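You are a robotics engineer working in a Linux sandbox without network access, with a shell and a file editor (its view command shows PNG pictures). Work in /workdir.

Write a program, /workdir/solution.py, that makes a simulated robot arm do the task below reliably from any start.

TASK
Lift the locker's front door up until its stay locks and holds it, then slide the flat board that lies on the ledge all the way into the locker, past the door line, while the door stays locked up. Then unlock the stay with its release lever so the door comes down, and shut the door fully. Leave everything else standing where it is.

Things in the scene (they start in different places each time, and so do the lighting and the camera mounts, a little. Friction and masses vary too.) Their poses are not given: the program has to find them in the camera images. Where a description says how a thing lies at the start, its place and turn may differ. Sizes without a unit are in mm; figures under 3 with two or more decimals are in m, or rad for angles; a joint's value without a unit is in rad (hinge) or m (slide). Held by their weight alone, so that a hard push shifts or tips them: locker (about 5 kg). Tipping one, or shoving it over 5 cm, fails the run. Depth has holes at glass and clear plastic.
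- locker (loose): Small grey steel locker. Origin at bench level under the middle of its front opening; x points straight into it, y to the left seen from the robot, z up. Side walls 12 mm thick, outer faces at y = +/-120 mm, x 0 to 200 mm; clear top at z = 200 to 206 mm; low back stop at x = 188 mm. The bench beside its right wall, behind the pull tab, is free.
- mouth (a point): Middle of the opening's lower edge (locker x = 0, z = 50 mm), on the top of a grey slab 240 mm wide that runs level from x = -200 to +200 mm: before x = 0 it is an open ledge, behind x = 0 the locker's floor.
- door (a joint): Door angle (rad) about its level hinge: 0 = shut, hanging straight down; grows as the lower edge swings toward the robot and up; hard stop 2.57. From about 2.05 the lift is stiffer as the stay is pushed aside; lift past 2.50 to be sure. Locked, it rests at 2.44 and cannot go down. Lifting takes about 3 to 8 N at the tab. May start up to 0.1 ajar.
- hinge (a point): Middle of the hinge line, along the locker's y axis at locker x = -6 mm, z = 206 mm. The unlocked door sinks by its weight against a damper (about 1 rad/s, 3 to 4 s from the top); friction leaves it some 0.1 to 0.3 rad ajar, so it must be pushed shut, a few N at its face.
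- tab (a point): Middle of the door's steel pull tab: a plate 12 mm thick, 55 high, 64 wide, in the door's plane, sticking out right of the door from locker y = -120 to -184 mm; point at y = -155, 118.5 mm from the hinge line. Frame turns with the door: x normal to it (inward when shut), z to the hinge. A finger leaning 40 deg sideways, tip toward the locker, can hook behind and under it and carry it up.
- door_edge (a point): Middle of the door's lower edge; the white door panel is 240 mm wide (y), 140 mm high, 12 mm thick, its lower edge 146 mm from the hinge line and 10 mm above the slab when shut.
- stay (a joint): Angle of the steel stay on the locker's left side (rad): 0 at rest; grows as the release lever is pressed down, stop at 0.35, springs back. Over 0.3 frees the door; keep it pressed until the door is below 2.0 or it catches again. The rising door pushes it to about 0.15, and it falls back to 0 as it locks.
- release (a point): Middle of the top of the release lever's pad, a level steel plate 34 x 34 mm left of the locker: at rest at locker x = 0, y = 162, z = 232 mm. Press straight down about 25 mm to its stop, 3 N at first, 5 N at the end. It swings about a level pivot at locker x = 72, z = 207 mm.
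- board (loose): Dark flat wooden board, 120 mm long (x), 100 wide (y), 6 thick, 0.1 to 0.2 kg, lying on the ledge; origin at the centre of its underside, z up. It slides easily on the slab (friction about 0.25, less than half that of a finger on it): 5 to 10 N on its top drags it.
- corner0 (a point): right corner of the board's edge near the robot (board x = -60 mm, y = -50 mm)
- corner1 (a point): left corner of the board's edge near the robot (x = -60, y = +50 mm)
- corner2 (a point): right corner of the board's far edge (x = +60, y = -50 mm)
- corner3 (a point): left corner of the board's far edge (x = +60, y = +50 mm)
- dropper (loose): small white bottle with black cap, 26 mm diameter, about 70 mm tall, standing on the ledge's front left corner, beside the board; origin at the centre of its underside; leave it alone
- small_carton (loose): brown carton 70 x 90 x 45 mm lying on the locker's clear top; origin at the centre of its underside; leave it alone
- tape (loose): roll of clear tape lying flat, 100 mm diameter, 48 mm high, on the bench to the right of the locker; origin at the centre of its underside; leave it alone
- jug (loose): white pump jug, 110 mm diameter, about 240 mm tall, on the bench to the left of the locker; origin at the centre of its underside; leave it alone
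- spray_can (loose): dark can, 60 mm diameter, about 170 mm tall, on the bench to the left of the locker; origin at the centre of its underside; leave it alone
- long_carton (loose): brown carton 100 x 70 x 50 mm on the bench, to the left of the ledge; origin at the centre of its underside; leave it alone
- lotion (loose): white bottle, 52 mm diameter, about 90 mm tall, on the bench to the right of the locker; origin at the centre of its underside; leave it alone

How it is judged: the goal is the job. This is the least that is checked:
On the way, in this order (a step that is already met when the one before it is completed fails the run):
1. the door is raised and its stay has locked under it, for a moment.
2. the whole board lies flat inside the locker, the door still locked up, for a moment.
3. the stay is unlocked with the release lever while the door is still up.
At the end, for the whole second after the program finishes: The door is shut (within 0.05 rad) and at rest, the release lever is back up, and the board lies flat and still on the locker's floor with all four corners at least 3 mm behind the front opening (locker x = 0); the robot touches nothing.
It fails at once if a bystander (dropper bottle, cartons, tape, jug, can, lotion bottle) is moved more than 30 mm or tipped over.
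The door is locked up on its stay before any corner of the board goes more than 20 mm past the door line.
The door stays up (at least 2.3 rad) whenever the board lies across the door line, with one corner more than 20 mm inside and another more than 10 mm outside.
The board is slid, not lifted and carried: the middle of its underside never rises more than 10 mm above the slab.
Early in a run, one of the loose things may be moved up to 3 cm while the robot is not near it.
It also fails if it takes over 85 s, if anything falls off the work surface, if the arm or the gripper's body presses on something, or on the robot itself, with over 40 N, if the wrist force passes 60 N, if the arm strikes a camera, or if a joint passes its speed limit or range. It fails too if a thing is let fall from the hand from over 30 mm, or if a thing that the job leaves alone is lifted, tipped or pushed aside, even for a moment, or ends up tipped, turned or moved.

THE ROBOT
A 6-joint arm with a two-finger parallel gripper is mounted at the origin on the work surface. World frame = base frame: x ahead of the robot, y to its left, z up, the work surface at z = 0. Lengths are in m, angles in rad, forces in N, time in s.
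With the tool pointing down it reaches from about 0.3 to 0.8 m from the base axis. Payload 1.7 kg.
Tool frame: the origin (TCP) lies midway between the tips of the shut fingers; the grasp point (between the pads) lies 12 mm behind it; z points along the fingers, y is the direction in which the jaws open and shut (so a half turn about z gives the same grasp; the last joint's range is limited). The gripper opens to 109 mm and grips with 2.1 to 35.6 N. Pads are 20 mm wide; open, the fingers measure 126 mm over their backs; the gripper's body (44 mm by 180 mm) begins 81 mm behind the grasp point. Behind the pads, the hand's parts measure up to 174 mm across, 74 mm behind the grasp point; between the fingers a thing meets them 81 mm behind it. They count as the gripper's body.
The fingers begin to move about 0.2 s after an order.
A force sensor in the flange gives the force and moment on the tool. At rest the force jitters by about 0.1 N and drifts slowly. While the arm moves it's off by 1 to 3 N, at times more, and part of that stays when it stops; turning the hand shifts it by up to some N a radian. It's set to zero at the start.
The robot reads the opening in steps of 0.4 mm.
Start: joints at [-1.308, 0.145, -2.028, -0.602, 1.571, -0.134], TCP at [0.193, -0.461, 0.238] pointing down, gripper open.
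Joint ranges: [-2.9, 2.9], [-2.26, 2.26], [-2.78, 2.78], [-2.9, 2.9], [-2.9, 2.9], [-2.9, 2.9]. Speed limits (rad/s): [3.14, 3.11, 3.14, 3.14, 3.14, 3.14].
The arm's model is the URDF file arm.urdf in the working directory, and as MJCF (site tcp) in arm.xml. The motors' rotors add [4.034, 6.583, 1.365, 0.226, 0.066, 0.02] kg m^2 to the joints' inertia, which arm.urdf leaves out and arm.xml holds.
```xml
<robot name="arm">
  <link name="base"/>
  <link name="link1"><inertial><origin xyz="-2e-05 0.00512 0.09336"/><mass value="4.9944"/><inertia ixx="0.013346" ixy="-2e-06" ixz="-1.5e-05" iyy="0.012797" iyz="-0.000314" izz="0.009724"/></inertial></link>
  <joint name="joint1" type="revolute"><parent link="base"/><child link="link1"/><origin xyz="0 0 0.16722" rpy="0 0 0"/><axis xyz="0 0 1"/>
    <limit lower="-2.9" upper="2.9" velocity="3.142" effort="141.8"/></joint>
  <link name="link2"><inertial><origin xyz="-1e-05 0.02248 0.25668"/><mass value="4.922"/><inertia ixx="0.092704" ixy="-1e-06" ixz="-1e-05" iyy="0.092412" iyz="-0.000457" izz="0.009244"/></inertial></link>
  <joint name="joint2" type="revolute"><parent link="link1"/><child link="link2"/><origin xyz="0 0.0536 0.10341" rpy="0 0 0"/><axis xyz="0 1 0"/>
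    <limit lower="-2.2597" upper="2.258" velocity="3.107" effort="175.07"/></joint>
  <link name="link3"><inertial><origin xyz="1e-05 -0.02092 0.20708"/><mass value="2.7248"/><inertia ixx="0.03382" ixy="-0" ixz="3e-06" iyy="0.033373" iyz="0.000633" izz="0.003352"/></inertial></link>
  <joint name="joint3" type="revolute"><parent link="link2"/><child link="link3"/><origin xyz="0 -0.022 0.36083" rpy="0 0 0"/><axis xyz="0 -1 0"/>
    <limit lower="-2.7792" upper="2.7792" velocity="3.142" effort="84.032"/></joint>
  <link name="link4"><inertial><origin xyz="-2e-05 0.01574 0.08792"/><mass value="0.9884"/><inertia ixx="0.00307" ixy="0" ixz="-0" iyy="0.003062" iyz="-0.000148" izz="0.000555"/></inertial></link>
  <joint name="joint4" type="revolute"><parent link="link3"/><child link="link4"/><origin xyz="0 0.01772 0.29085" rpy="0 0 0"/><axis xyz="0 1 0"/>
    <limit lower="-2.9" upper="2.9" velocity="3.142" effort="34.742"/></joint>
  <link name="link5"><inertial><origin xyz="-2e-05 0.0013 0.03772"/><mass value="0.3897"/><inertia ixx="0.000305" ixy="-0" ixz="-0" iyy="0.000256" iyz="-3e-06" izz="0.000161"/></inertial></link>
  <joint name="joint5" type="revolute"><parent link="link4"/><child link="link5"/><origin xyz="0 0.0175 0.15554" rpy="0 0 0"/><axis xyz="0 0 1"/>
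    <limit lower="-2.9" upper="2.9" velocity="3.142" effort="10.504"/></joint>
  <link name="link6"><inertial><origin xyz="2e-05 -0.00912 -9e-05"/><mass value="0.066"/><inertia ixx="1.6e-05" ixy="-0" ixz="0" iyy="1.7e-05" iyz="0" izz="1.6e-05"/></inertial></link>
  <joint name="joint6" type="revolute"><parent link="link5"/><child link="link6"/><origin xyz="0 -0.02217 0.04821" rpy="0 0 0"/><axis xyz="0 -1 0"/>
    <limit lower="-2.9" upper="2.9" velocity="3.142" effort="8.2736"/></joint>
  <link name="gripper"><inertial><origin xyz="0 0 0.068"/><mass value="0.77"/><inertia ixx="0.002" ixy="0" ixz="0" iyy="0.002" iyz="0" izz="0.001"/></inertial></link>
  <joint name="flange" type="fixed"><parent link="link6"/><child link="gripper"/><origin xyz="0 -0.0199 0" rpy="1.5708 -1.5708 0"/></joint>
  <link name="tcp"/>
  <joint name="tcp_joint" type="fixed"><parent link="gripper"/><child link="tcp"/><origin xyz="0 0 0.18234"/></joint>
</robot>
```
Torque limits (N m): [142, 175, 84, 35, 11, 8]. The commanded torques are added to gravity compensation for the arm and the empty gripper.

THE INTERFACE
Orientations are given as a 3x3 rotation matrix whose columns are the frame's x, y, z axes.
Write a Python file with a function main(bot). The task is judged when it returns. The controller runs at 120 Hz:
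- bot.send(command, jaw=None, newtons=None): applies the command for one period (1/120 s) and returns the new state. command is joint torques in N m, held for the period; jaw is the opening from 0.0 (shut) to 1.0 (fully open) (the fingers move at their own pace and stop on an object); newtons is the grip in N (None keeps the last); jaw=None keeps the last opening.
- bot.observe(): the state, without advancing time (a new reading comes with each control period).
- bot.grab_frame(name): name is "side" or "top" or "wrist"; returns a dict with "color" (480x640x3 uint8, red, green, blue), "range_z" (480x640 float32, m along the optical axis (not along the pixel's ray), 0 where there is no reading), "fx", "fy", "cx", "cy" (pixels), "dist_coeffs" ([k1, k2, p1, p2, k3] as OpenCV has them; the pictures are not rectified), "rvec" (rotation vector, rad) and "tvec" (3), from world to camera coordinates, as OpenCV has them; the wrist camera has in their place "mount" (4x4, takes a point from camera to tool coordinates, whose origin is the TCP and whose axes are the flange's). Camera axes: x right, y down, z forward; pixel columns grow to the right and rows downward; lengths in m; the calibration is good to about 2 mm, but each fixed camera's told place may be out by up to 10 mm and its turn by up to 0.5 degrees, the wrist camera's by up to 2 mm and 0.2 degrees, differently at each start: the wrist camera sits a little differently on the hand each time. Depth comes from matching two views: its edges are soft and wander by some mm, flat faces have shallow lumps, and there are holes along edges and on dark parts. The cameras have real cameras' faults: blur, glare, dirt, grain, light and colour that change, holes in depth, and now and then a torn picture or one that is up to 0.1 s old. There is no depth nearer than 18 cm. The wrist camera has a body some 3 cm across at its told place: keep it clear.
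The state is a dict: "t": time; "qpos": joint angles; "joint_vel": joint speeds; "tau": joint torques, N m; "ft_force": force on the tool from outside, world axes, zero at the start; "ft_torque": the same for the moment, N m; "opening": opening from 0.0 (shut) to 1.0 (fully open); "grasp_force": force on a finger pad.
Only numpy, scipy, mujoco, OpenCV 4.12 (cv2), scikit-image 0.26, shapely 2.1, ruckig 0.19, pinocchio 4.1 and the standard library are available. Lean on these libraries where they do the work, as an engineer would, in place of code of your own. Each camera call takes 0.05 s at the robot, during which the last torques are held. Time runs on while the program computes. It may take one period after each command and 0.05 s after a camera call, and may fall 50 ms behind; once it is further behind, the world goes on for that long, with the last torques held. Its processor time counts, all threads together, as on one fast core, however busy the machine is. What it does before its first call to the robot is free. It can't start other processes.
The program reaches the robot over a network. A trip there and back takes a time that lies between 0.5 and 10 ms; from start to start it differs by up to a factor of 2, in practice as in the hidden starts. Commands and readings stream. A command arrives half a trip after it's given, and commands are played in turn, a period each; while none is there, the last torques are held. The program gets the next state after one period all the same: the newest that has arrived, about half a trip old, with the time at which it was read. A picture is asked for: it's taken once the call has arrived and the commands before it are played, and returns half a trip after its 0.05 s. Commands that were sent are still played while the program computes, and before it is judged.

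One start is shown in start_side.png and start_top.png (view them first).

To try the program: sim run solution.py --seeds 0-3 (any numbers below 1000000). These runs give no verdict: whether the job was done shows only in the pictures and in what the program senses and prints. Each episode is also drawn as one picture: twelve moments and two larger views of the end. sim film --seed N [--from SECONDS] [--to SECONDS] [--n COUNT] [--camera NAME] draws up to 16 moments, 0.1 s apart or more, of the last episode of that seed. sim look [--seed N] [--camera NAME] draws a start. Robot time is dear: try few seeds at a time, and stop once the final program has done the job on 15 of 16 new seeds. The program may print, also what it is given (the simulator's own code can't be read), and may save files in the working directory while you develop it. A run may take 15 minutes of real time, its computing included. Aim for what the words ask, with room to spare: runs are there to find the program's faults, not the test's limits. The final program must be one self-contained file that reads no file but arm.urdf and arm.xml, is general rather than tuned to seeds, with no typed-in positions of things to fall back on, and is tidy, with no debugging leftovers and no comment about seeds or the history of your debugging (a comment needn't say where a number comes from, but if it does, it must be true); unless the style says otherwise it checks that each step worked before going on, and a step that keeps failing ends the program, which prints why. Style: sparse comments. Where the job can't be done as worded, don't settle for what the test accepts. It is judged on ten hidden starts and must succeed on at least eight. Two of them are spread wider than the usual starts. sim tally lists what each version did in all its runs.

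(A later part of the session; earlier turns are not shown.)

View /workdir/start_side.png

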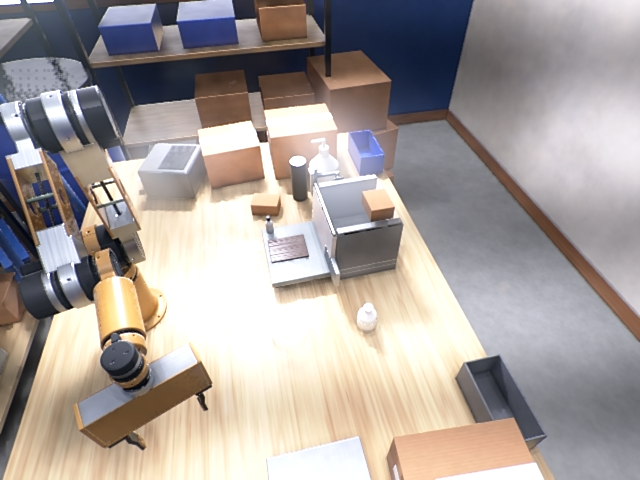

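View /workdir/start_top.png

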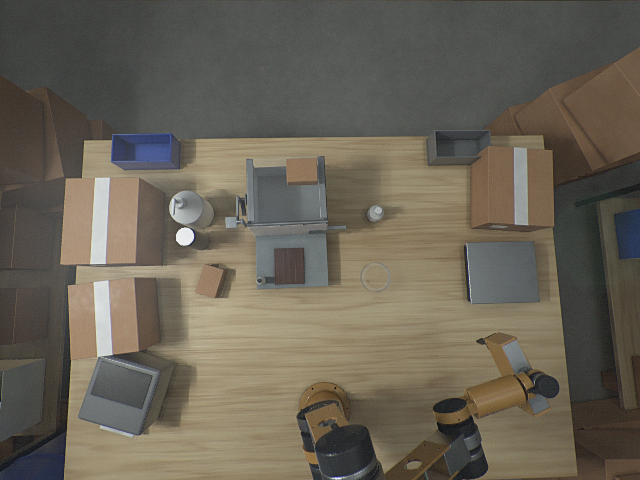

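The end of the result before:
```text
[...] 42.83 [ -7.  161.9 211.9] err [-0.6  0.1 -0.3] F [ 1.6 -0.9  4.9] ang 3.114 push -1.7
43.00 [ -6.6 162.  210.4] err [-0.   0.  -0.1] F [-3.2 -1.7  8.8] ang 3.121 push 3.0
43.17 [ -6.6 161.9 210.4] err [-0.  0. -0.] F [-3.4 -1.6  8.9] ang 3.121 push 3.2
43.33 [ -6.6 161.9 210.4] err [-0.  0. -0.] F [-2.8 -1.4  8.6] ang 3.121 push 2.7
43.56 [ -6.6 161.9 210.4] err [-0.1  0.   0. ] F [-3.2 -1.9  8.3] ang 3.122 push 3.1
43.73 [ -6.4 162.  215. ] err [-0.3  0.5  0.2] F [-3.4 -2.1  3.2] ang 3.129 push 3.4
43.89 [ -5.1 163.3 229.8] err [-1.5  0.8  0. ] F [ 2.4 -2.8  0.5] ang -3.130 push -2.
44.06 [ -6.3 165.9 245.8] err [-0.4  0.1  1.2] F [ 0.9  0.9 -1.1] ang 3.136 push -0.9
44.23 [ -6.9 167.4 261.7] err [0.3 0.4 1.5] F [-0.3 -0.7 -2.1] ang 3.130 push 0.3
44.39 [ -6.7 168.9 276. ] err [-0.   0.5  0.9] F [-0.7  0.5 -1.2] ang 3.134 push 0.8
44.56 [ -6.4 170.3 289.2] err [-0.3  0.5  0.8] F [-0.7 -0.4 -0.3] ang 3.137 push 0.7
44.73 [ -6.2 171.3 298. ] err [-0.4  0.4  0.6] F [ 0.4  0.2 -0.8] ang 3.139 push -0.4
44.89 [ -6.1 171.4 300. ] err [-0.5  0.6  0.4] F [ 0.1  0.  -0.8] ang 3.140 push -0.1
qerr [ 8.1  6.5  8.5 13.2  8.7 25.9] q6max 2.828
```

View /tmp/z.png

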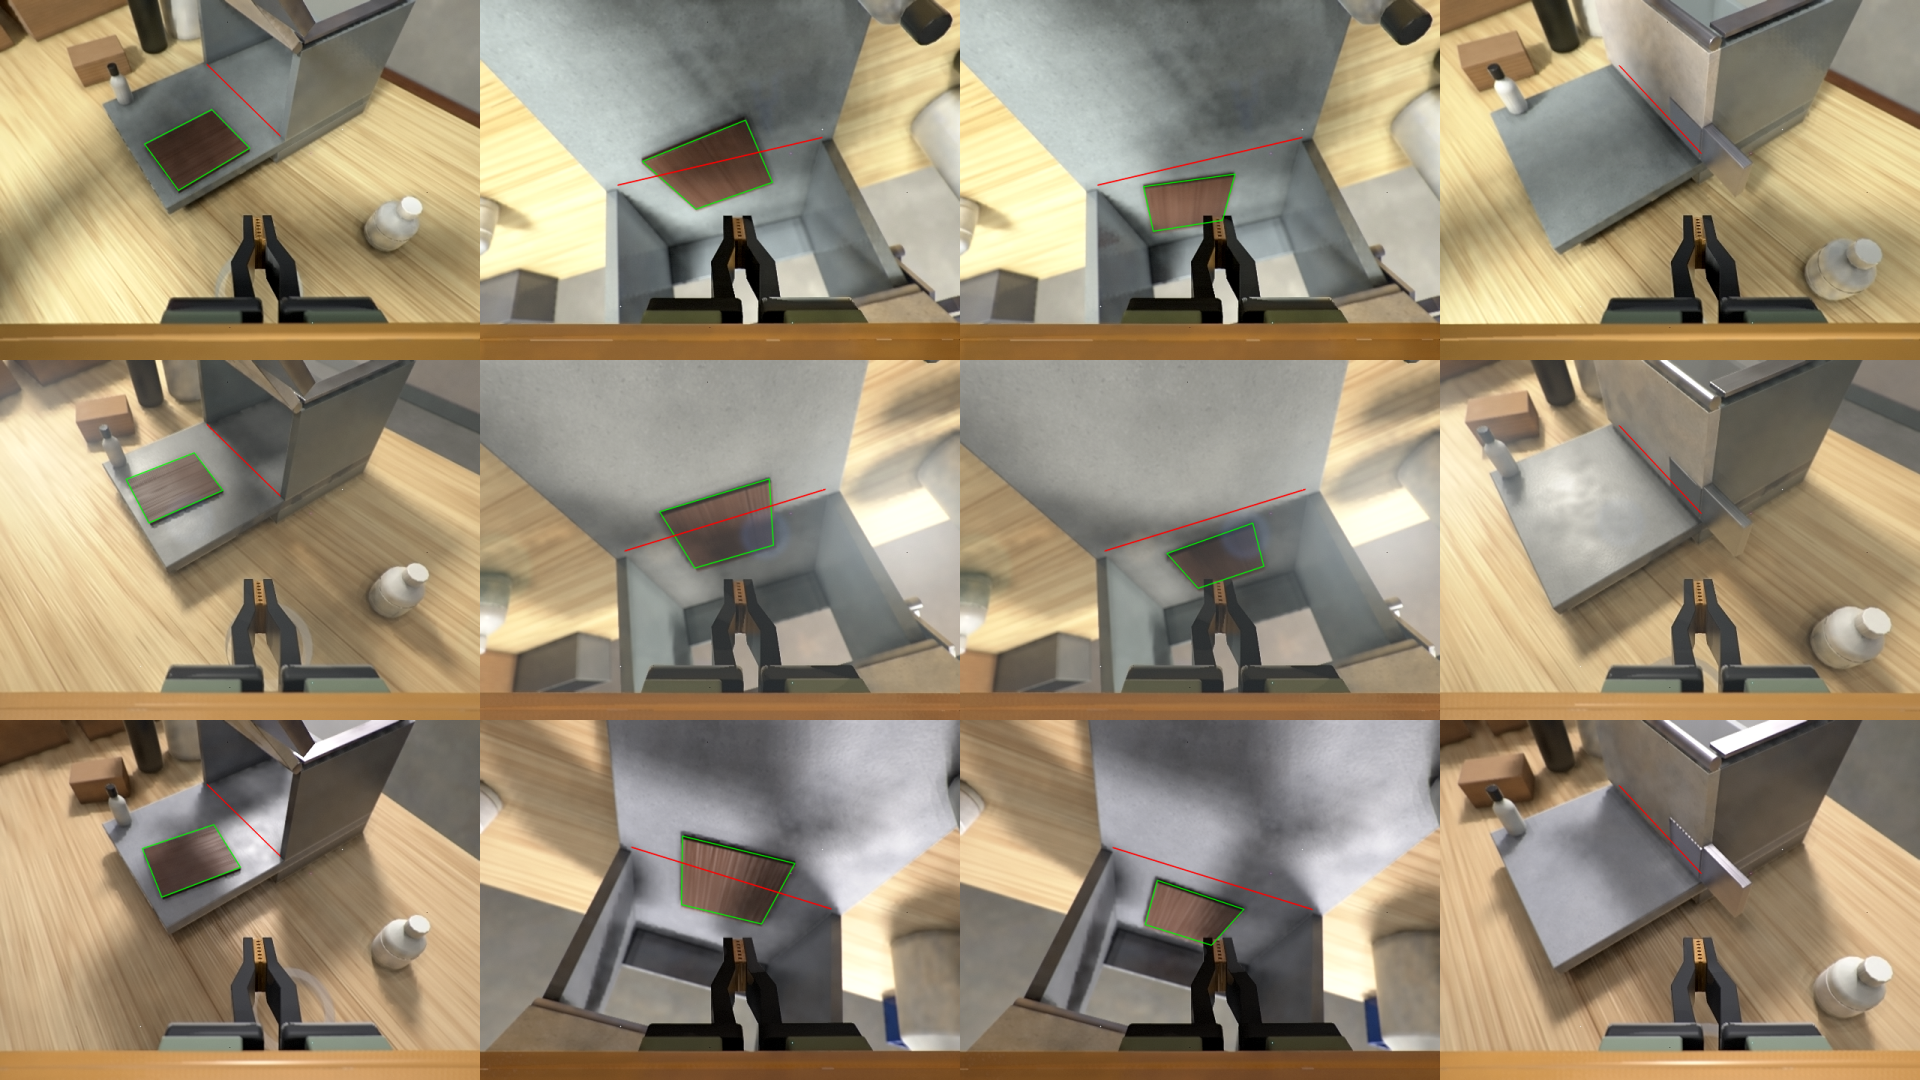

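```bash
cd /workdir; cat > /tmp/e.py <<'E'
import sys;sys.path.insert(0,'/workdir/dev');from ed import edit
edit('TURN_LENGTH = 0.15','TURN_LENGTH = 0.08','0.8 * rear * board.yaw','0.9 * rear * board.yaw',
'board.R @ [0.03, 0]','board.R @ [0.025, 0]',
'spring = drift = 0.0','spring, drift = 0.0, -0.0004','round(0.15 / DT)','round(0.25 / DT)','self.force()[2] > 2.5','self.force()[2] > 3',
'''    return Locker(*np.r_[params, DOOR_LOCKED][:5])
''','''    x, y, _, yaw, angle = np.r_[params, DOOR_LOCKED][:5]
    return Locker(x, y, 0, yaw, angle)  # it stands on the bench: the fitted height is camera error
''',
'''        finally:
            top = self.hook_angle()
            self.trace([self.hook_pose(max(top - a, start)) for a in (0.15, 0.3, 0.45)], 0.1, limit=40)
            self.shift([0, -0.04, 0], 0.15, limit=40)
''','''        except Failure as why:
            self.report(why)
        top = self.hook_angle()
        self.trace([self.hook_pose(max(top - a, start)) for a in (0.15, 0.3, 0.45)], 0.1, limit=40)
        self.shift([0, -0.04, 0], 0.15, limit=40)
''',
'''print(f"{self.arm.state['t']:.1f} s: {why}")''','self.report(why)',
'''print(f"{self.arm.state['t']:.1f} s: {why}; trying again")''','self.report(f"{why}; trying again")',
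'    def attempt(self','''    def report(self, text):
        print(f"{self.arm.state['t']:.1f} s: {text}")

    def attempt(self''',
'''            self.locker = Locker(*self.locker.params[:4], 0.2)
            self.survey()
''','''            self.survey()
''',
'''        self.arm.hold(0.5)
        self.locker = Locker(*self.locker.params[:4], min(self.door_seen(), 0.6))
''','''        self.arm.hold(0.5)
''',
'''    shell, door = facing(SHELL, eye), facing(DOOR, (eye - HINGE) @ rot_y(guess.door))
''','''    shell, door = facing(SHELL, eye), facing(DOOR, eye - HINGE)
''',
'    params = guess.params[:4 if door_up else 5]\n','    params = guess.params[:4] if door_up else np.r_[guess.params[:4], 0.1]\n',
)
E
python /tmp/e.py; cat > dev/basin.py <<'E'
from an import *
np.set_printoptions(precision=4)
rng=np.random.default_rng(0)
for i in range(-int(sys.argv[1]),0):
    L,fr,ev=load(i);W=[f for f in fr if f['name']=='wrist']
    for f,up in((W[0],0),(W[1],0),(W[2],1),(W[-2],0)):
        v=S.View(f,fk(f['q']),2);l=S.fit_locker(v,S.Locker(*f['locker']),up);out=[]
        for a in np.arange(8)*np.pi/4:
            g=S.Locker(*(l.params+[.045*np.cos(a),.045*np.sin(a),0,rng.uniform(-.1,.1),0]))
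            try:r=S.fit_locker(v,g,up);out.append('%.1f'%(1e3*abs((r.params-l.params)*[1,1,1,.15,.12]).max()))
            except S.Failure:out.append('F')
        print(l.params,*out)
E
python dev/basin.py 4
```

```text
[0.6299 0.0643 0.     0.1801 0.0646] 0.0 0.0 0.0 0.1 0.0 0.0 0.2 0.1
[0.6303 0.0643 0.     0.179  0.0671] 0.2 F 0.2 0.2 0.2 0.2 0.1 0.2
[0.6298 0.0644 0.     0.1764 2.44  ] 0.0 0.0 0.0 0.0 0.3 0.0 0.1 0.0
[0.6299 0.0648 0.     0.1725 0.1584] 0.1 0.1 0.1 0.1 0.1 0.1 0.1 0.1
[ 0.6544  0.0445  0.     -0.167   0.0942] 0.0 0.0 0.0 0.0 0.0 0.1 0.1 0.0
[ 0.6542  0.0443  0.     -0.1665  0.0964] 0.1 0.1 0.0 0.1 0.1 0.0 0.1 0.1
[ 0.6546  0.0447  0.     -0.1689  2.44  ] 0.0 0.0 0.0 0.0 0.0 0.1 0.1 0.0
[ 0.6543  0.0448  0.     -0.1693  0.1784] 1508.1 0.1 0.1 0.1 0.1 0.1 0.1 0.1
[ 0.6198 -0.0072  0.     -0.168   0.0734] 754.0 0.0 0.1 0.0 0.2 0.0 0.3 0.0
[ 0.6189 -0.0072  0.     -0.1671  0.0675] 0.3 0.3 0.2 0.3 0.3 0.2 0.5 0.3
[ 0.6195 -0.0067  0.     -0.1719  2.44  ] 0.1 0.1 0.1 0.1 0.1 0.2 0.2 0.2
[ 0.6188 -0.0067  0.     -0.1719  0.1508] 753.8 0.3 0.3 0.3 0.3 0.3 0.3 0.3
[0.6197 0.063  0.     0.0344 0.0699] 0.0 0.0 0.0 0.0 0.1 0.1 0.0 0.1
[0.6199 0.0628 0.     0.0326 0.0715] 0.2 0.2 0.1 0.2 0.1 0.2 0.1 0.2
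[0.6196 0.0633 0.     0.0291 2.44  ] 0.1 0.1 0.1 0.1 0.1 0.1 0.3 0.1
[0.6194 0.0633 0.     0.0298 0.1855] 754.1 0.2 0.2 0.2 0.0 0.2 0.1 0.2
```

```bash
cd /workdir; cat > /tmp/e.py <<'E'
import sys;sys.path.insert(0,'/workdir/dev');from ed import edit
edit(('    def distances(params):','def door_angle'),'''    def residual(params):
        p = Locker(*params).local(points)
        to_shell = face_distance(p, shell)
        return to_shell if door_up else np.minimum(to_shell, face_distance((p - HINGE) @ rot_y(params[4]), door))

    for offset in ((0, 0), (0.025, 0), (-0.025, 0), (0, 0.025), (0, -0.025)):
        params = np.r_[guess.params[:2] + offset, guess.params[2:4], 0.1]
        for scale in (0.015, 0.005, 0.0015):
            params = least_squares(residual, params, bounds=([-np.inf] * 4 + [-0.2], [np.inf] * 4 + [0.8]),
                                   loss="cauchy", f_scale=scale, x_scale=[1, 1, 1, 6, 10], ftol=1e-4, max_nfev=15).x
        x, y, z, yaw, angle = params
        close = residual(params) < 0.003
        on_door = close & (face_distance(Locker(*params).local(points), shell) > 0.005)
        if close.mean() > 0.6 and abs(z) < 0.01 and (door_up or on_door.sum() > 60):
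            # The locker stands on the bench: the fitted height is camera error.
            return Locker(x, y, 0, yaw, DOOR_LOCKED if door_up else angle)
    raise Failure("the locker's shape does not fit the wrist camera's view")


''')
E
python /tmp/e.py; time python dev/basin.py 4; cat solution.py
```

```text
[0.6299 0.0643 0.     0.1801 0.0646] 0.0 0.0 0.0 0.1 0.0 0.0 0.2 0.1
[0.6303 0.0643 0.     0.179  0.0671] 0.2 0.2 0.2 0.2 0.2 0.2 0.1 0.2
[0.6298 0.0644 0.     0.1764 2.44  ] 0.0 0.0 0.0 0.0 0.3 0.0 0.1 0.0
[0.6299 0.0648 0.     0.1725 0.1584] 0.1 0.1 0.1 0.1 0.1 0.1 0.1 0.1
[ 0.6544  0.0445  0.     -0.167   0.0942] 0.0 0.0 0.0 0.0 0.0 0.1 0.1 0.0
[ 0.6542  0.0443  0.     -0.1665  0.0964] 0.1 0.1 0.0 0.1 0.1 0.0 0.1 0.1
[ 0.6546  0.0447  0.     -0.1689  2.44  ] 0.0 0.1 0.1 0.0 0.0 0.1 0.1 0.0
[ 0.6543  0.0448  0.     -0.1693  0.1784] 0.1 0.1 0.1 0.1 0.1 0.1 0.1 0.1
[ 0.6198 -0.0072  0.     -0.168   0.0734] 0.0 0.0 0.1 0.0 0.2 0.0 0.3 0.0
[ 0.6189 -0.0072  0.     -0.1671  0.0675] 0.3 0.3 0.2 0.3 0.3 0.2 0.5 0.3
[ 0.6195 -0.0067  0.     -0.1719  2.44  ] 0.1 0.1 0.0 0.1 0.1 0.2 0.1 0.2
[ 0.6188 -0.0067  0.     -0.1719  0.1508] 0.3 0.3 0.3 0.3 0.3 0.3 0.3 0.3
[0.6197 0.063  0.     0.0344 0.0699] 0.0 0.0 0.0 0.0 0.1 0.1 0.0 0.1
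[0.6199 0.0628 0.     0.0326 0.0715] 0.2 0.2 0.1 0.2 0.1 0.2 0.1 0.2
[0.6196 0.0633 0.     0.029  2.44  ] 0.1 0.1 0.1 0.1 0.1 0.1 0.3 0.1
[0.6194 0.0633 0.     0.0298 0.1855] 0.2 0.2 0.2 0.2 0.0 0.2 0.1 0.2
"""Lift a locker's door, drag the board in, release the stay and shut the door.

Task geometry is in the locker's frame, in metres and radians.
"""
from collections import deque
from itertools import product

import cv2
import mujoco
import numpy as np
import ruckig
from scipy.interpolate import PchipInterpolator
from scipy.optimize import least_squares

DT = 1 / 120
TIME_LIMIT = 82.0
UP = np.array([0.0, 0.0, 1.0])

HINGE = np.array([-0.006, 0.0, 0.206])
DOOR_LOCKED, DOOR_STOP = 2.44, 2.57
TAB_RADIUS, TAB_END = 0.1185, -0.184
PAD = np.array([0.0, 0.162, 0.232])
PIVOT = np.array([0.072, 0.162, 0.207])
SLAB_TOP, BOARD_TOP = 0.050, 0.056
BOARD_HALF = np.array([0.060, 0.050])
# Boxes as (centre, half sizes); the door's are relative to the hinge.
SHELL = [((0, 0, 0.025), (0.2, 0.12, 0.025)),
         ((0.1, -0.114, 0.103), (0.1, 0.006, 0.103)),
         ((0.1, 0.114, 0.103), (0.1, 0.006, 0.103))]
ROOF = ((0.1, 0, 0.203), (0.1, 0.12, 0.003))
DOOR = [((0, 0, -0.07), (0.006, 0.12, 0.076)),
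        ((0, -0.152, -TAB_RADIUS), (0.006, 0.032, 0.0275))]

Q_LOW = np.array([-2.82, -2.18, -2.72, -2.82, 0.3, -2.83])
Q_HIGH = np.array([2.82, 2.18, -0.3, 2.82, 2.82, 2.83])
ROLL_MAX = 2.80
JOINT_SPEED = np.array([1.1, 1.0, 1.2, 1.6, 1.6, 2.0])
COULOMB = np.array([5.3, 9.0, 4.4, 2.4, 0.5, 0.6])
VISCOUS = np.array([4.6, 4.2, 2.1, 0.73, 0.2, 0.27])
KP = np.array([300, 300, 300, 330, 400, 450])
KD = np.array([28, 28, 28, 30, 30, 28])

CAMERA = np.array([0.0815, -0.01, -0.163])  # nominal place in the tool frame
FAR_EYE = np.array([-0.22, -0.32, 0.39])
NEAR_EYE = np.array([-0.15, -0.28, 0.34])

HOOK_DEPTH = 0.032
HOOK_LAG = 0.15  # the fingers' centre trails the door by this angle
DRAG_FORCE, DRAG_INSET, DRAG_END = 8.0, 0.012, 0.035
TURN_LENGTH = 0.08  # a board dragged from its rear swings out e-fold over this distance


class Failure(Exception):
    """A step did not work."""


def rot_y(a):
    c, s = np.cos(a), np.sin(a)
    return np.array([[c, 0, s], [0, 1, 0], [-s, 0, c]])


def rot_z(a):
    c, s = np.cos(a), np.sin(a)
    return np.array([[c, -s, 0], [s, c, 0], [0, 0, 1]])


def attitude(tilt, heading, roll=0):
    """Fingers tilted from straight down toward a heading, in degrees; roll 0 puts the camera on top."""
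    tilt, heading, roll = np.radians([tilt, heading, roll])
    return rot_z(heading) @ rot_y(np.pi - tilt) @ rot_z(np.pi + roll)


def inverse_kinematics(p, R):
    """Closed form for the elbow-up, unflipped-wrist branch; link lengths from arm.urdf."""
    upper, fore, z = 0.36083, 0.29085, R[:, 2]
    wrist = p - 0.22441 * z
    q1 = np.arctan2(wrist[1], wrist[0]) - np.arcsin(0.06682 / np.hypot(*wrist[:2]))
    out, across, _ = rot_z(q1).T
    pitch = np.arctan2(-z[2], z @ out)
    link = np.sin(pitch) * out + np.cos(pitch) * UP
    joint4 = wrist - 0.20375 * link
    r, h = joint4 @ out, joint4[2] - 0.27063
    c = np.clip((r * r + h * h - upper**2 - fore**2) / (2 * upper * fore), -1, 1)
    bend = np.arccos(c)
    q2 = np.arctan2(r, h) - np.arctan2(fore * np.sin(bend), upper + fore * c)
    return np.array([q1, q2, -bend, pitch - q2 - bend, np.arccos(-z @ across),
                     -np.arctan2(R[:, 1] @ link, R[:, 0] @ link)])


def within_range(q, margin=0.0):
    """Also false for a pose out of reach, which comes out with a straight elbow."""
    return bool(((q >= Q_LOW + margin) & (q <= Q_HIGH - margin)).all())


def curve_through(knots):
    """A joint curve that does not overshoot its knots, with the time at full joint speed as its parameter."""
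    steps = np.abs(np.diff(knots, axis=0) / JOINT_SPEED).max(axis=1) + 1e-6
    return PchipInterpolator(np.r_[0, np.cumsum(steps)], knots)


class Locker:
    def __init__(self, x, y, z, yaw, door):
        self.params = np.array([x, y, z, yaw, door])
        self.origin, self.R, self.door = self.params[:3], rot_z(yaw), door

    def local(self, p):
        return (p - self.origin) @ self.R

    def world(self, p):
        return self.origin + np.asarray(p) @ self.R.T

    def joints(self, p, R):
        return inverse_kinematics(self.world(p), self.R @ R)


class Clearance:
    """Simple solids for the arm, the locker and the dropper, to check paths before driving them."""

    def __init__(self):
        spec = mujoco.MjSpec.from_file("arm.xml")
        kind = mujoco.mjtGeom

        def box(body, centre, half):
            return body.add_geom(type=kind.mjGEOM_BOX, pos=centre, size=half)

        def rod(body, a, b, radius):
            return body.add_geom(type=kind.mjGEOM_CYLINDER, fromto=[*a, *b], size=[radius, 0, 0])

        link3, link4, link5, hand = map(spec.body, ("link3", "link4", "link5", "gripper"))
        arm = [box(link3, (0, -0.024, 0.145), (0.032, 0.03, 0.145)),
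               rod(link3, (0, -0.09, 0.291), (0, 0.046, 0.291), 0.047),
               rod(link4, (0, 0.0175, 0.03), (0, 0.0175, 0.18), 0.031),
               rod(link5, (0, -0.042, 0.048), (0, 0.04, 0.048), 0.029),
               box(hand, (0, 0, 0.045), (0.022, 0.09, 0.045)),
               box(hand, (0.0815, -0.01, 0.019), (0.018, 0.018, 0.018)),
               box(hand, (0, 0, 0.136), (0.011, 0.018, 0.046))]
        locker, door, dropper = (spec.worldbody.add_body(mocap=True) for _ in range(3))
        scene = [box(locker, *b) for b in SHELL + [ROOF]] + [box(door, *b) for b in DOOR]
        scene += [box(spec.worldbody, (0.4, 0, -0.05), (0.6, 0.8, 0.05)),
                  rod(dropper, (0, 0, 0), (0, 0, 0.072), 0.015)]
        for i, geom in enumerate(arm + scene):
            geom.name = f"solid{i}"
        self.model = spec.compile()
        self.data = mujoco.MjData(self.model)
        self.arm, self.scene = ([self.model.geom(g.name).id for g in part] for part in (arm, scene))
        self.data.mocap_pos[:] = -UP

    def place(self, locker, door, dropper=None):
        self.data.mocap_pos[:2] = locker.origin, locker.world(HINGE)
        for quat, R in zip(self.data.mocap_quat, (locker.R, locker.R @ rot_y(door))):
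            mujoco.mju_mat2Quat(quat, R.ravel())
        if dropper is not None:
            self.data.mocap_pos[2] = locker.world([*dropper, SLAB_TOP])

    def gap(self, q, fingers):
        pairs = list(product(self.arm if fingers else self.arm[:-1], self.scene))
        gap = 0.04
        # MuJoCo can give exactly 0 for two boxes that are apart; such pairs are asked again, nudged.
        for nudge in (0, 1e-3, -2e-3, 3e-3):
            self.data.qpos[:] = q + nudge
            mujoco.mj_kinematics(self.model, self.data)
            gaps = [mujoco.mj_geomDistance(self.model, self.data, a, b, 0.04, None) for a, b in pairs]
            gap = min([gap] + [g for g in gaps if g != 0])
            pairs = [pair for pair, g in zip(pairs, gaps) if g == 0]
            if not pairs:
                break
        return gap

    def least(self, path, fingers=True, floor=-np.inf):
        """Smallest gap along a joint path; gives up as soon as it is under floor."""
        if not within_range(path, -0.01):
            return -np.inf
        gap = np.inf
        for q in path:
            gap = min(gap, self.gap(q, fingers))
            if gap < floor:
                break
        return gap

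    def route(self, knots, fingers):
        """A curve through the knots, with the inner ones moved a little if that gives more room."""
        knots = np.array(knots if len(knots) > 2 else [knots[0], np.mean(knots, axis=0), knots[-1]])
        knots[1:-1] = np.clip(knots[1:-1], Q_LOW + 0.02, Q_HIGH - 0.02)
        wanted = min(0.025, self.least(knots[[0, -1]], fingers) - 0.002)
        rng = np.random.default_rng(0)
        best, room, trial = knots, -np.inf, knots
        for _ in range(200):
            curve = curve_through(trial)
            gap = self.least(curve(np.linspace(0, curve.x[-1], 40)[1:]), fingers, room)
            if gap > room:
                best, room = trial, gap
            if room >= wanted:
                break
            trial = best.copy()
            i = rng.integers(1, len(knots) - 1)
            trial[i] = np.clip(best[i] + rng.normal(0, 0.04, 6), knots[i] - 0.15, knots[i] + 0.15)
        if room < 0.003:
            raise Failure("there is no room for a planned move")
        return curve_through(best)


class Arm:
    """Computed-torque tracking with friction compensation; the fingers stay shut throughout."""

    def __init__(self, bot):
        self.model = mujoco.MjModel.from_xml_path("arm.xml")
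        self.model.opt.gravity[:] = 0
        self.model.opt.disableflags |= mujoco.mjtDisableBit.mjDSBL_CONSTRAINT
        self.data = mujoco.MjData(self.model)
        self.bot = bot
        self.state = bot.observe()
        self.q = self.state["qpos"].copy()
        self.sent = deque([(self.q, np.zeros(6))] * 3, maxlen=3)
        self.integral = np.zeros(6)
        self.forces = deque([self.state["ft_force"]], maxlen=24)
        self.bias = np.zeros(3)

    def pose(self, q=None):
        self.data.qpos[:] = self.state["qpos"] if q is None else q
        mujoco.mj_kinematics(self.model, self.data)
        return self.data.site_xpos[0].copy(), self.data.site_xmat[0].reshape(3, 3).copy()

    def raised(self, q, dz):
        self.pose(q)
        mujoco.mj_comPos(self.model, self.data)
        J = np.zeros((6, 6))
        mujoco.mj_jacSite(self.model, self.data, J[:3], J[3:], 0)
        return q + np.linalg.solve(J, [0, 0, dz, 0, 0, 0])

    def force(self):
        return np.mean(list(self.forces)[-4:], axis=0) - self.bias

    def tare(self):
        self.hold(0.2)
        self.bias = np.mean(list(self.forces)[-12:], axis=0)

    def tick(self, q, v=np.zeros(6), a=np.zeros(6)):
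        self.q = q
        self.sent.append((q, v))
        # Readings lag the commands, so they are compared with a slightly older reference.
        error = self.sent[0][0] - self.state["qpos"]
        rate = self.sent[0][1] - self.state["joint_vel"]
        self.integral = np.clip(self.integral + 4 * DT * error, -0.12, 0.12)
        self.data.qpos[:], self.data.qvel[:] = self.state["qpos"], v
        self.data.qacc[:] = a + KP * (error + self.integral) + KD * rate
        mujoco.mj_inverse(self.model, self.data)
        friction = 0.85 * COULOMB * np.tanh((v + 2 * error) / 0.008) + VISCOUS * v
        self.state = self.bot.send(self.data.qfrc_inverse + friction, jaw=0.0, newtons=30.0)
        self.forces.append(self.state["ft_force"])

    def hold(self, seconds):
        for _ in range(round(seconds / DT)):
            self.tick(self.q)

    def rest(self):
        """Leave the arm to joint friction, so that it stays put while the program looks or computes."""
        self.integral[:] = 0
        for _ in range(2):
            self.state = self.bot.send(np.zeros(6))

    def spline(self, knots):
        if not within_range(np.array(knots), -0.03):
            raise Failure("a pose is out of the arm's range")
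        return curve_through([self.q, *knots])

    def follow(self, curve, speed, until=None, lift=None, limit=22.0):
        """Drive along a curve at up to speed (m/s); True if until() ended it early."""
        if curve.x[-1] < 1e-4:
            return False
        s = np.linspace(0, curve.x[-1], 16)
        tip = np.array([self.pose(q)[0] for q in curve(s)])
        stretch = np.linalg.norm(np.diff(tip, axis=0), axis=1).max() / s[1] + 1e-6
        top = min(speed / stretch, 1 / np.abs(curve(s, 1) / JOINT_SPEED).max())
        timer, now, step = ruckig.Ruckig(1, DT), ruckig.InputParameter(1), ruckig.OutputParameter(1)
        now.target_position = [s[-1]]
        now.max_velocity, now.max_acceleration, now.max_jerk = [top], [top / 0.3], [top / 0.04]
        early = overload = False
        while True:
            running = timer.update(now, step) == ruckig.Result.Working
            x, v, a = step.new_position[0], step.new_velocity[0], step.new_acceleration[0]
            q, slope = curve(x), curve(x, 1)
            self.tick(self.raised(q, lift()) if lift else q, slope * v, slope * a + curve(x, 2) * v * v)
            step.pass_to_input(now)
            if not running:
                break
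            if not (early or overload):
                overload = np.linalg.norm(self.force()) > limit
                early = bool(until and until())
                if early or overload:
                    brake = max(3.0, 0.8 / stretch) if speed > 0.1 else 1.5 / stretch
                    now.control_interface = ruckig.ControlInterface.Velocity
                    now.max_acceleration, now.max_jerk = [brake], [brake / 0.02]
        if early or overload:
            self.relax()
        if overload:
            raise Failure("the hand met an unexpected force")
        return early

    def relax(self):
        """Take the measured joints as the reference, so that a contact force stops growing."""
        self.q = self.state["qpos"].copy()
        self.sent.extend([(self.q, np.zeros(6))] * 3)


class View:
    """A depth picture as world points, without the smeared pixels along depth edges."""

    def __init__(self, frame, tool_pose, stride):
        if "mount" in frame:
            p, R = tool_pose
            self.R, self.eye = R @ frame["mount"][:3, :3], p + R @ frame["mount"][:3, 3]
        else:
            self.R = cv2.Rodrigues(frame["rvec"])[0].T
            self.eye = -self.R @ frame["tvec"]
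        self.color, self.distortion = frame["color"], frame["dist_coeffs"]
        self.K = np.array([[frame["fx"], 0, frame["cx"]], [0, frame["fy"], frame["cy"]], [0, 0, 1]])
        depth = frame["range_z"]
        filled = cv2.medianBlur(depth, 3)
        smooth = cv2.morphologyEx(filled, cv2.MORPH_GRADIENT, np.ones((3, 3))) < 0.03 * depth
        v, u = np.nonzero(smooth[::stride, ::stride])
        v, u = v * stride, u * stride
        rays = cv2.undistortPoints(np.c_[u, v].astype(float)[:, None], self.K, self.distortion)[:, 0]
        self.points = (np.c_[rays, np.ones(len(u))] * depth[v, u, None]) @ self.R.T + self.eye
< truncated lines 340-442 >
...re("the dropper bottle is not in sight")
    face = np.median(p[:, :2], axis=0)
    away = face - locker.local(view.eye)[:2]
    return face + 0.008 * away / np.linalg.norm(away)


class Board:
    def __init__(self, centre, yaw):
        self.centre, self.yaw, self.R = centre, yaw, rot_z(yaw)[:2, :2]
        self.corners = centre + (BOARD_HALF * list(product((-1, 1), repeat=2))) @ self.R.T
        self.depth = self.corners[:, 0].min()


def find_board(view, locker):
    """Best board-sized rectangle of points that stand a board's thickness above the slab."""
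    p = locker.local(view.points)
    p = p[(p[:, 0] > -0.198) & (p[:, 0] < 0.185) & (np.abs(p[:, 1]) < np.where(p[:, 0] < -0.005, 0.117, 0.104))
          & (np.abs(p[:, 2] - 0.053) < 0.01)]
    if len(p) < 500:
        raise Failure("the slab is not in sight")
    basis = np.c_[p[:, :2], np.ones(len(p))]
    level = np.full(len(p), np.percentile(p[:, 2], 25))
    for _ in range(4):
        bare = np.abs(p[:, 2] - level) < 0.0025
        level = basis @ np.linalg.lstsq(basis[bare], p[bare, 2], rcond=None)[0]
    p[:, 2] = np.clip((p[:, 2] - level - 0.003) / 0.002, -1, 1)
    cell, low, half = 0.002, np.array([-0.25, -0.16]), 41
    votes = np.nan_to_num(height_map(p, low, (260, 160), cell)).astype(np.float32)

    def match(yaw):
        inside = (BOARD_HALF - np.abs(grid(half, cell) @ rot_z(yaw)[:2, :2])).min(axis=-1)
        template = np.clip(inside / cell + 0.5, 0, 1).astype(np.float32)
        score = cv2.matchTemplate(votes, template, cv2.TM_CCORR)
        at = np.unravel_index(score.argmax(), score.shape)
        return score[at], yaw, at

    yaw = max(map(match, np.radians(np.arange(-90, 90, 6))))[1]
    score, yaw, at = max(map(match, yaw + np.radians(np.arange(-4, 4.1))))
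    if score < 250 or score < 0.6 * votes[votes > 0].sum():
        raise Failure("the board is not in sight")
    return Board(low + (np.array(at) + half + 0.5) * cell, yaw)


class Job:
    def __init__(self, bot):
        self.clearance = Clearance()
        self.bot, self.arm = bot, Arm(bot)
        self.locker = self.board = self.hook_attitude = None

    def report(self, text):
        print(f"{self.arm.state['t']:.1f} s: {text}")

    def attempt(self, step, tries=3):
        for left in reversed(range(tries)):
            try:
                return step()
            except Failure as why:
                if not left or self.arm.state["t"] > TIME_LIMIT - 10:
                    raise
                self.report(f"{why}; trying again")

    def look(self, camera, stride=2):
        self.arm.hold(0.25 if camera == "wrist" else 0.05)
        self.arm.rest()
        frame = self.bot.grab_frame(camera)
        self.arm.state = self.bot.observe()
        return View(frame, self.arm.pose(), stride)

    def door_seen(self):
        for camera in ("top", "side"):
            angle = door_angle(self.look(camera), self.locker)
            if angle is not None:
                return angle
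        raise Failure("no fixed camera shows the door")

    def travel(self, knots, fingers=True):
        """A move in free space, checked for clearance first."""
        self.arm.tare()
        self.arm.rest()
        self.arm.follow(self.clearance.route([self.arm.q, *knots], fingers), 0.5)

    def trace(self, poses, speed, **options):
        return self.arm.follow(self.arm.spline([self.locker.joints(*pose) for pose in poses]), speed, **options)

    def shift(self, offset, speed, **options):
        p, R = self.arm.pose(self.arm.q)
        knots = [inverse_kinematics(p + self.locker.R @ offset * s, R) for s in (1 / 3, 2 / 3, 1)]
        return self.arm.follow(self.arm.spline(knots), speed, **options)

    def tip(self):
        return self.locker.local(self.arm.pose()[0])

    def force(self):
        return self.arm.force() @ self.locker.R

    def hook_pose(self, angle, above=0.0):
        """Fingers leaning past the tab's outer end, at an angle about the hinge."""
        R = self.hook_attitude
        crossing = HINGE + [-TAB_RADIUS * np.sin(angle), TAB_END, -TAB_RADIUS * np.cos(angle)]
        return crossing + HOOK_DEPTH * R[:, 2] + above * UP, R

    def choose_hook_attitude(self):
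        """Lean sideways and pitch forward as the arm's reach allows."""
        for lean, pitch in product((45, 40, 35, 30), (0.2, 0.3, 0.1, 0.4, 0.0, 0.5)):
            self.hook_attitude = rot_y(-pitch) @ attitude(lean, 90)
            poses = [self.hook_pose(-0.34, 0.06)] + [self.hook_pose(a) for a in np.linspace(0, 2.45, 6)]
            if within_range(np.array([self.locker.joints(*pose) for pose in poses]), 0.03):
                return
        raise Failure("the tab is out of reach")

    def hook_angle(self):
        p, R = self.arm.pose()
        x, _, z = self.locker.local(p - HOOK_DEPTH * R[:, 2]) - HINGE
        return np.arctan2(-x, -z)

    def hook_push(self):
        """Force with which the fingers push the door open."""
        angle = self.hook_angle()
        return self.force() @ [np.cos(angle), 0, -np.sin(angle)]

    def viewpoint(self, eye):
        """Joints that put the wrist camera at a place to the locker's front right, looking at it."""
        for heading in (55, 63, 47, 71, 39, 79, 87):
            R = attitude(50, heading)
            q = self.locker.joints(eye - R @ CAMERA, R)
            if within_range(q, 0.15):
                return q
        raise Failure("no viewpoint is within reach")

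    def survey(self, door_up=False):
        def measure():
            view = self.look("wrist")
            self.locker = fit_locker(view, self.locker, door_up)
            self.clearance.place(self.locker, self.locker.door)
            return view
        return self.attempt(measure)

    def find_locker(self):
        self.locker = self.attempt(lambda: search_locker(self.look("top", stride=1)))
        self.clearance.place(self.locker, self.locker.door)
        self.travel([self.viewpoint(FAR_EYE)])
        self.survey()

    def lift_door(self):
        self.travel([self.viewpoint(NEAR_EYE)])
        self.survey()
        self.choose_hook_attitude()
        start, stop = self.locker.door - 0.32, DOOR_STOP - HOOK_LAG
        above, R = self.hook_pose(start, 0.06)
        self.travel([self.locker.joints(above + [-0.03, -0.01, 0.02], R), self.locker.joints(above, R)])
        self.arm.tare()
        if self.shift(-0.06 * UP, 0.08, until=lambda: np.linalg.norm(self.force()) > 7):
            self.shift(0.04 * UP, 0.1)
            raise Failure("the fingers did not get behind the tab")
        try:
            self.trace([self.hook_pose(a) for a in np.linspace(start, 2.1, 22)[1:]], 0.09)
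            self.trace([self.hook_pose(a) for a in np.linspace(2.1, stop + 0.1, 5)[1:]], 0.022,
                       until=lambda: self.hook_push() > (8.5 if self.hook_angle() > stop - 0.06 else 13))
        except Failure as why:
            self.report(why)
        top = self.hook_angle()
        self.trace([self.hook_pose(max(top - a, start)) for a in (0.15, 0.3, 0.45)], 0.1, limit=40)
        self.shift([0, -0.04, 0], 0.15, limit=40)
        self.clearance.place(self.locker, DOOR_LOCKED)
        self.travel([self.viewpoint(FAR_EYE)])
        if self.door_seen() < 2.2:
            self.arm.hold(2.0)
            self.survey()
            raise Failure("the stay did not lock")

    def drag_joints(self, contact, style, back=0.0):
        """Joints that put the fingertips' lowest corner on a point.

        The hand stands upright at the ledge's front and tilts to pass under the door. Its camera
        stays on the robot's side, as far as the last joint's range allows.
        """
        side, heading, end_tilt, bulge = style
        u = (contact[0] + 0.17) / (DRAG_END + 0.17)
        R = attitude(end_tilt * u * (1 + bulge * (1 - u)), heading, 180)
        roll = side * self.locker.joints(contact, R)[5] % (2 * np.pi)
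        R = R @ rot_z(side * (min(roll, ROLL_MAX) - roll))
        corner = [0.01, -0.007 * np.tanh(R[2, 1] / 0.05), back]
        return self.locker.joints(contact - R @ corner, R)

    def board_view(self, style):
        side, heading = style[:2]
        q = self.locker.joints([-0.075, 0, 0.155], attitude(42, heading / 2, 180))
        q[5] = side * ROLL_MAX
        return q

    def plan_drag(self, sides):
        """Path of the contact point and the roomiest hand attitude for the next stroke.

        A board still outside is pulled from ahead of its centre, which straightens it. The last
        stretch is dragged from its rear edge, off centre by as much as turns it square.
        """
        board, rear = self.board, BOARD_HALF[0] - DRAG_INSET
        if board.centre[0] < -0.03:
            start, end_y = board.centre + board.R @ [0.025, 0], 0.0
        else:
            growth = np.expm1(max(DRAG_END + rear - board.centre[0], 0.01) / TURN_LENGTH)
            start = board.centre + board.R @ [-rear, np.clip(0.9 * rear * board.yaw * (1 + 1 / growth), -0.034, 0.034)]
            end_y = np.clip(start[1], -0.008, 0.008)
        s = np.linspace(0, 1, 13)
        path = np.c_[start[0] + s * (DRAG_END - start[0]), end_y + (start[1] - end_y) * (1 - s) ** 2,
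                     np.full(len(s), BOARD_TOP)]
        best, room = None, 0.005
        for style in product(sides, (0, -6, 6, -12, 12, -18, 18), (44, 47, 41, 50), (0.3, 0, 0.6)):
            samples = path[::-2]
            gap = self.clearance.least([self.drag_joints(samples[0], style)], False)
            if gap > room:
                gap = self.clearance.least([self.drag_joints(p, style) for p in samples], False, room)
            if gap > room:
                best, room = style, gap
        if best is None:
            raise Failure("there is no room to reach under the door")
        return path, best

    def drag(self, path, style):
        arm = self.arm
        arm.tare()
        if not self.shift(-0.02 * UP, 0.015, until=lambda: self.force()[2] > 3):
            raise Failure("the fingers did not touch the board")
        dz = self.tip()[2] - self.locker.local(arm.pose(self.drag_joints(path[0], style))[0])[2]
        spring, drift = 0.0, -0.0004

        def press():
            nonlocal spring, drift
            excess = (self.force()[2] - DRAG_FORCE) / 4000
            spring += (excess - spring) * DT / 0.35
            drift = np.clip(drift + excess * DT / 0.9, -0.004, 0.006)
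            return spring + drift

        curve = arm.spline([self.drag_joints(p + dz * UP, style) for p in path[1:]])
        for _ in range(round(0.25 / DT)):
            arm.tick(arm.raised(curve(0), press()))
        arm.follow(curve, 0.06, lift=press, until=lambda: self.force()[0] < -10)

    def slide_board(self):
        def inspect():
            view = self.survey(door_up=True)
            self.clearance.place(self.locker, DOOR_LOCKED, find_dropper(view, self.locker))
            return find_board(view, self.locker)

        self.board = self.attempt(inspect)
        path, style = self.plan_drag((-1, 1))
        beside = self.drag_joints(np.array([-0.19, -0.11, BOARD_TOP]), style, 0.04)
        wide = self.locker.joints([-0.23, -0.22, 0.15], attitude(5, 90))
        wide[5] = beside[5]
        self.travel([wide, beside, self.drag_joints(path[0], style, 0.03)])
        for _ in range(4):
            self.travel([self.drag_joints(path[0], style, back) for back in (0.028, 0.01)], fingers=False)
            try:
                self.drag(path, style)
            except Failure as why:
                self.report(why)
            self.arm.relax()
            self.shift(0.004 * UP, 0.03, limit=40)
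            self.shift(-0.04 * self.arm.pose()[1][:, 2] @ self.locker.R, 0.12, limit=40)
            self.travel([self.board_view(style)])
            self.board = self.attempt(lambda: find_board(self.look("wrist"), self.locker))
            if self.board.depth > 0.010:
                return style
            path, style = self.plan_drag(style[:1])
        raise Failure("the board does not go all the way in")

    def release_attitude(self):
        return attitude(12, -90, 180)

    def reach_lever(self, style):
        """Back out from under the door and go round its left side."""
        knots = [self.drag_joints(np.array([-0.15, 0, BOARD_TOP]), style, 0.06)]
        for place in ([-0.21, 0.11, 0.16], [-0.21, 0.21, 0.22]):
            knots.append(np.r_[self.locker.joints(place, attitude(0, 0))[:5], knots[0][5]])
        above = [self.locker.joints(PAD + offset, self.release_attitude())
                 for offset in ([-0.16, 0.04, 0.06], [-0.02, 0.015, 0.05])]
        self.travel(knots + above)

    def release_door(self):
        R, rest = self.release_attitude(), PAD + [-0.003, 0, 0.002]
        self.travel([self.locker.joints(rest + 0.01 * UP, R)])
        self.arm.tare()
        try:
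            arc = [(PIVOT + rot_y(-a) @ (rest - PIVOT), R) for a in np.linspace(0, 0.4, 6)]
            self.trace(arc, 0.02, until=lambda: self.force()[2] > (8.5 if self.tip()[2] < 0.212 else 14))
            for _ in range(4):
                self.arm.hold(0.4)
                if self.door_seen() < 1.7:
                    return
            raise Failure("the door does not come down")
        finally:
            self.shift([0, 0.01, 0.09], 0.12, limit=40)

    def cross_over(self):
        self.clearance.place(self.locker, 1.2)
        over = self.locker.joints([-0.10, -0.05, 0.33], attitude(20, 70))
        self.travel([over, self.viewpoint(FAR_EYE)])
        self.arm.hold(0.5)
        self.survey()

    def shut_door(self):
        start = self.locker.door + 0.34
        self.travel([self.locker.joints(*self.hook_pose(start, 0.05)), self.locker.joints(*self.hook_pose(start))],
                    fingers=False)
        self.arm.tare()
        try:
            self.trace([self.hook_pose(a) for a in np.linspace(start, 0.06, 6)[1:]], 0.022,
                       until=lambda: self.hook_push() < (-5 if self.hook_angle() < HOOK_LAG + 0.04 else -10))
            self.arm.hold(0.2)
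        finally:
            self.shift([-0.03, -0.005, 0.005], 0.08, limit=40)
        self.clearance.place(self.locker, 0)
        self.travel([self.viewpoint(NEAR_EYE)])
        self.survey()
        if self.locker.door > 0.03:
            raise Failure(f"the door is still {self.locker.door:.2f} rad ajar")

    def run(self):
        self.find_locker()
        self.attempt(self.lift_door)
        style = self.slide_board()
        self.reach_lever(style)
        self.attempt(self.release_door)
        self.cross_over()
        self.attempt(self.shut_door)


def main(bot):
    job = Job(bot)
    try:
        job.run()
        print(f"Done: board {job.board.depth * 1000:.0f} mm past the door line, door at {job.locker.door:.3f} rad.")
    except Failure as why:
        print(f"Stopped at {job.arm.state['t']:.1f} s: {why}.")
    job.arm.hold(0.2)
    job.arm.rest()

real	0m44.713s
user	0m43.779s
sys	0m0.549s
```

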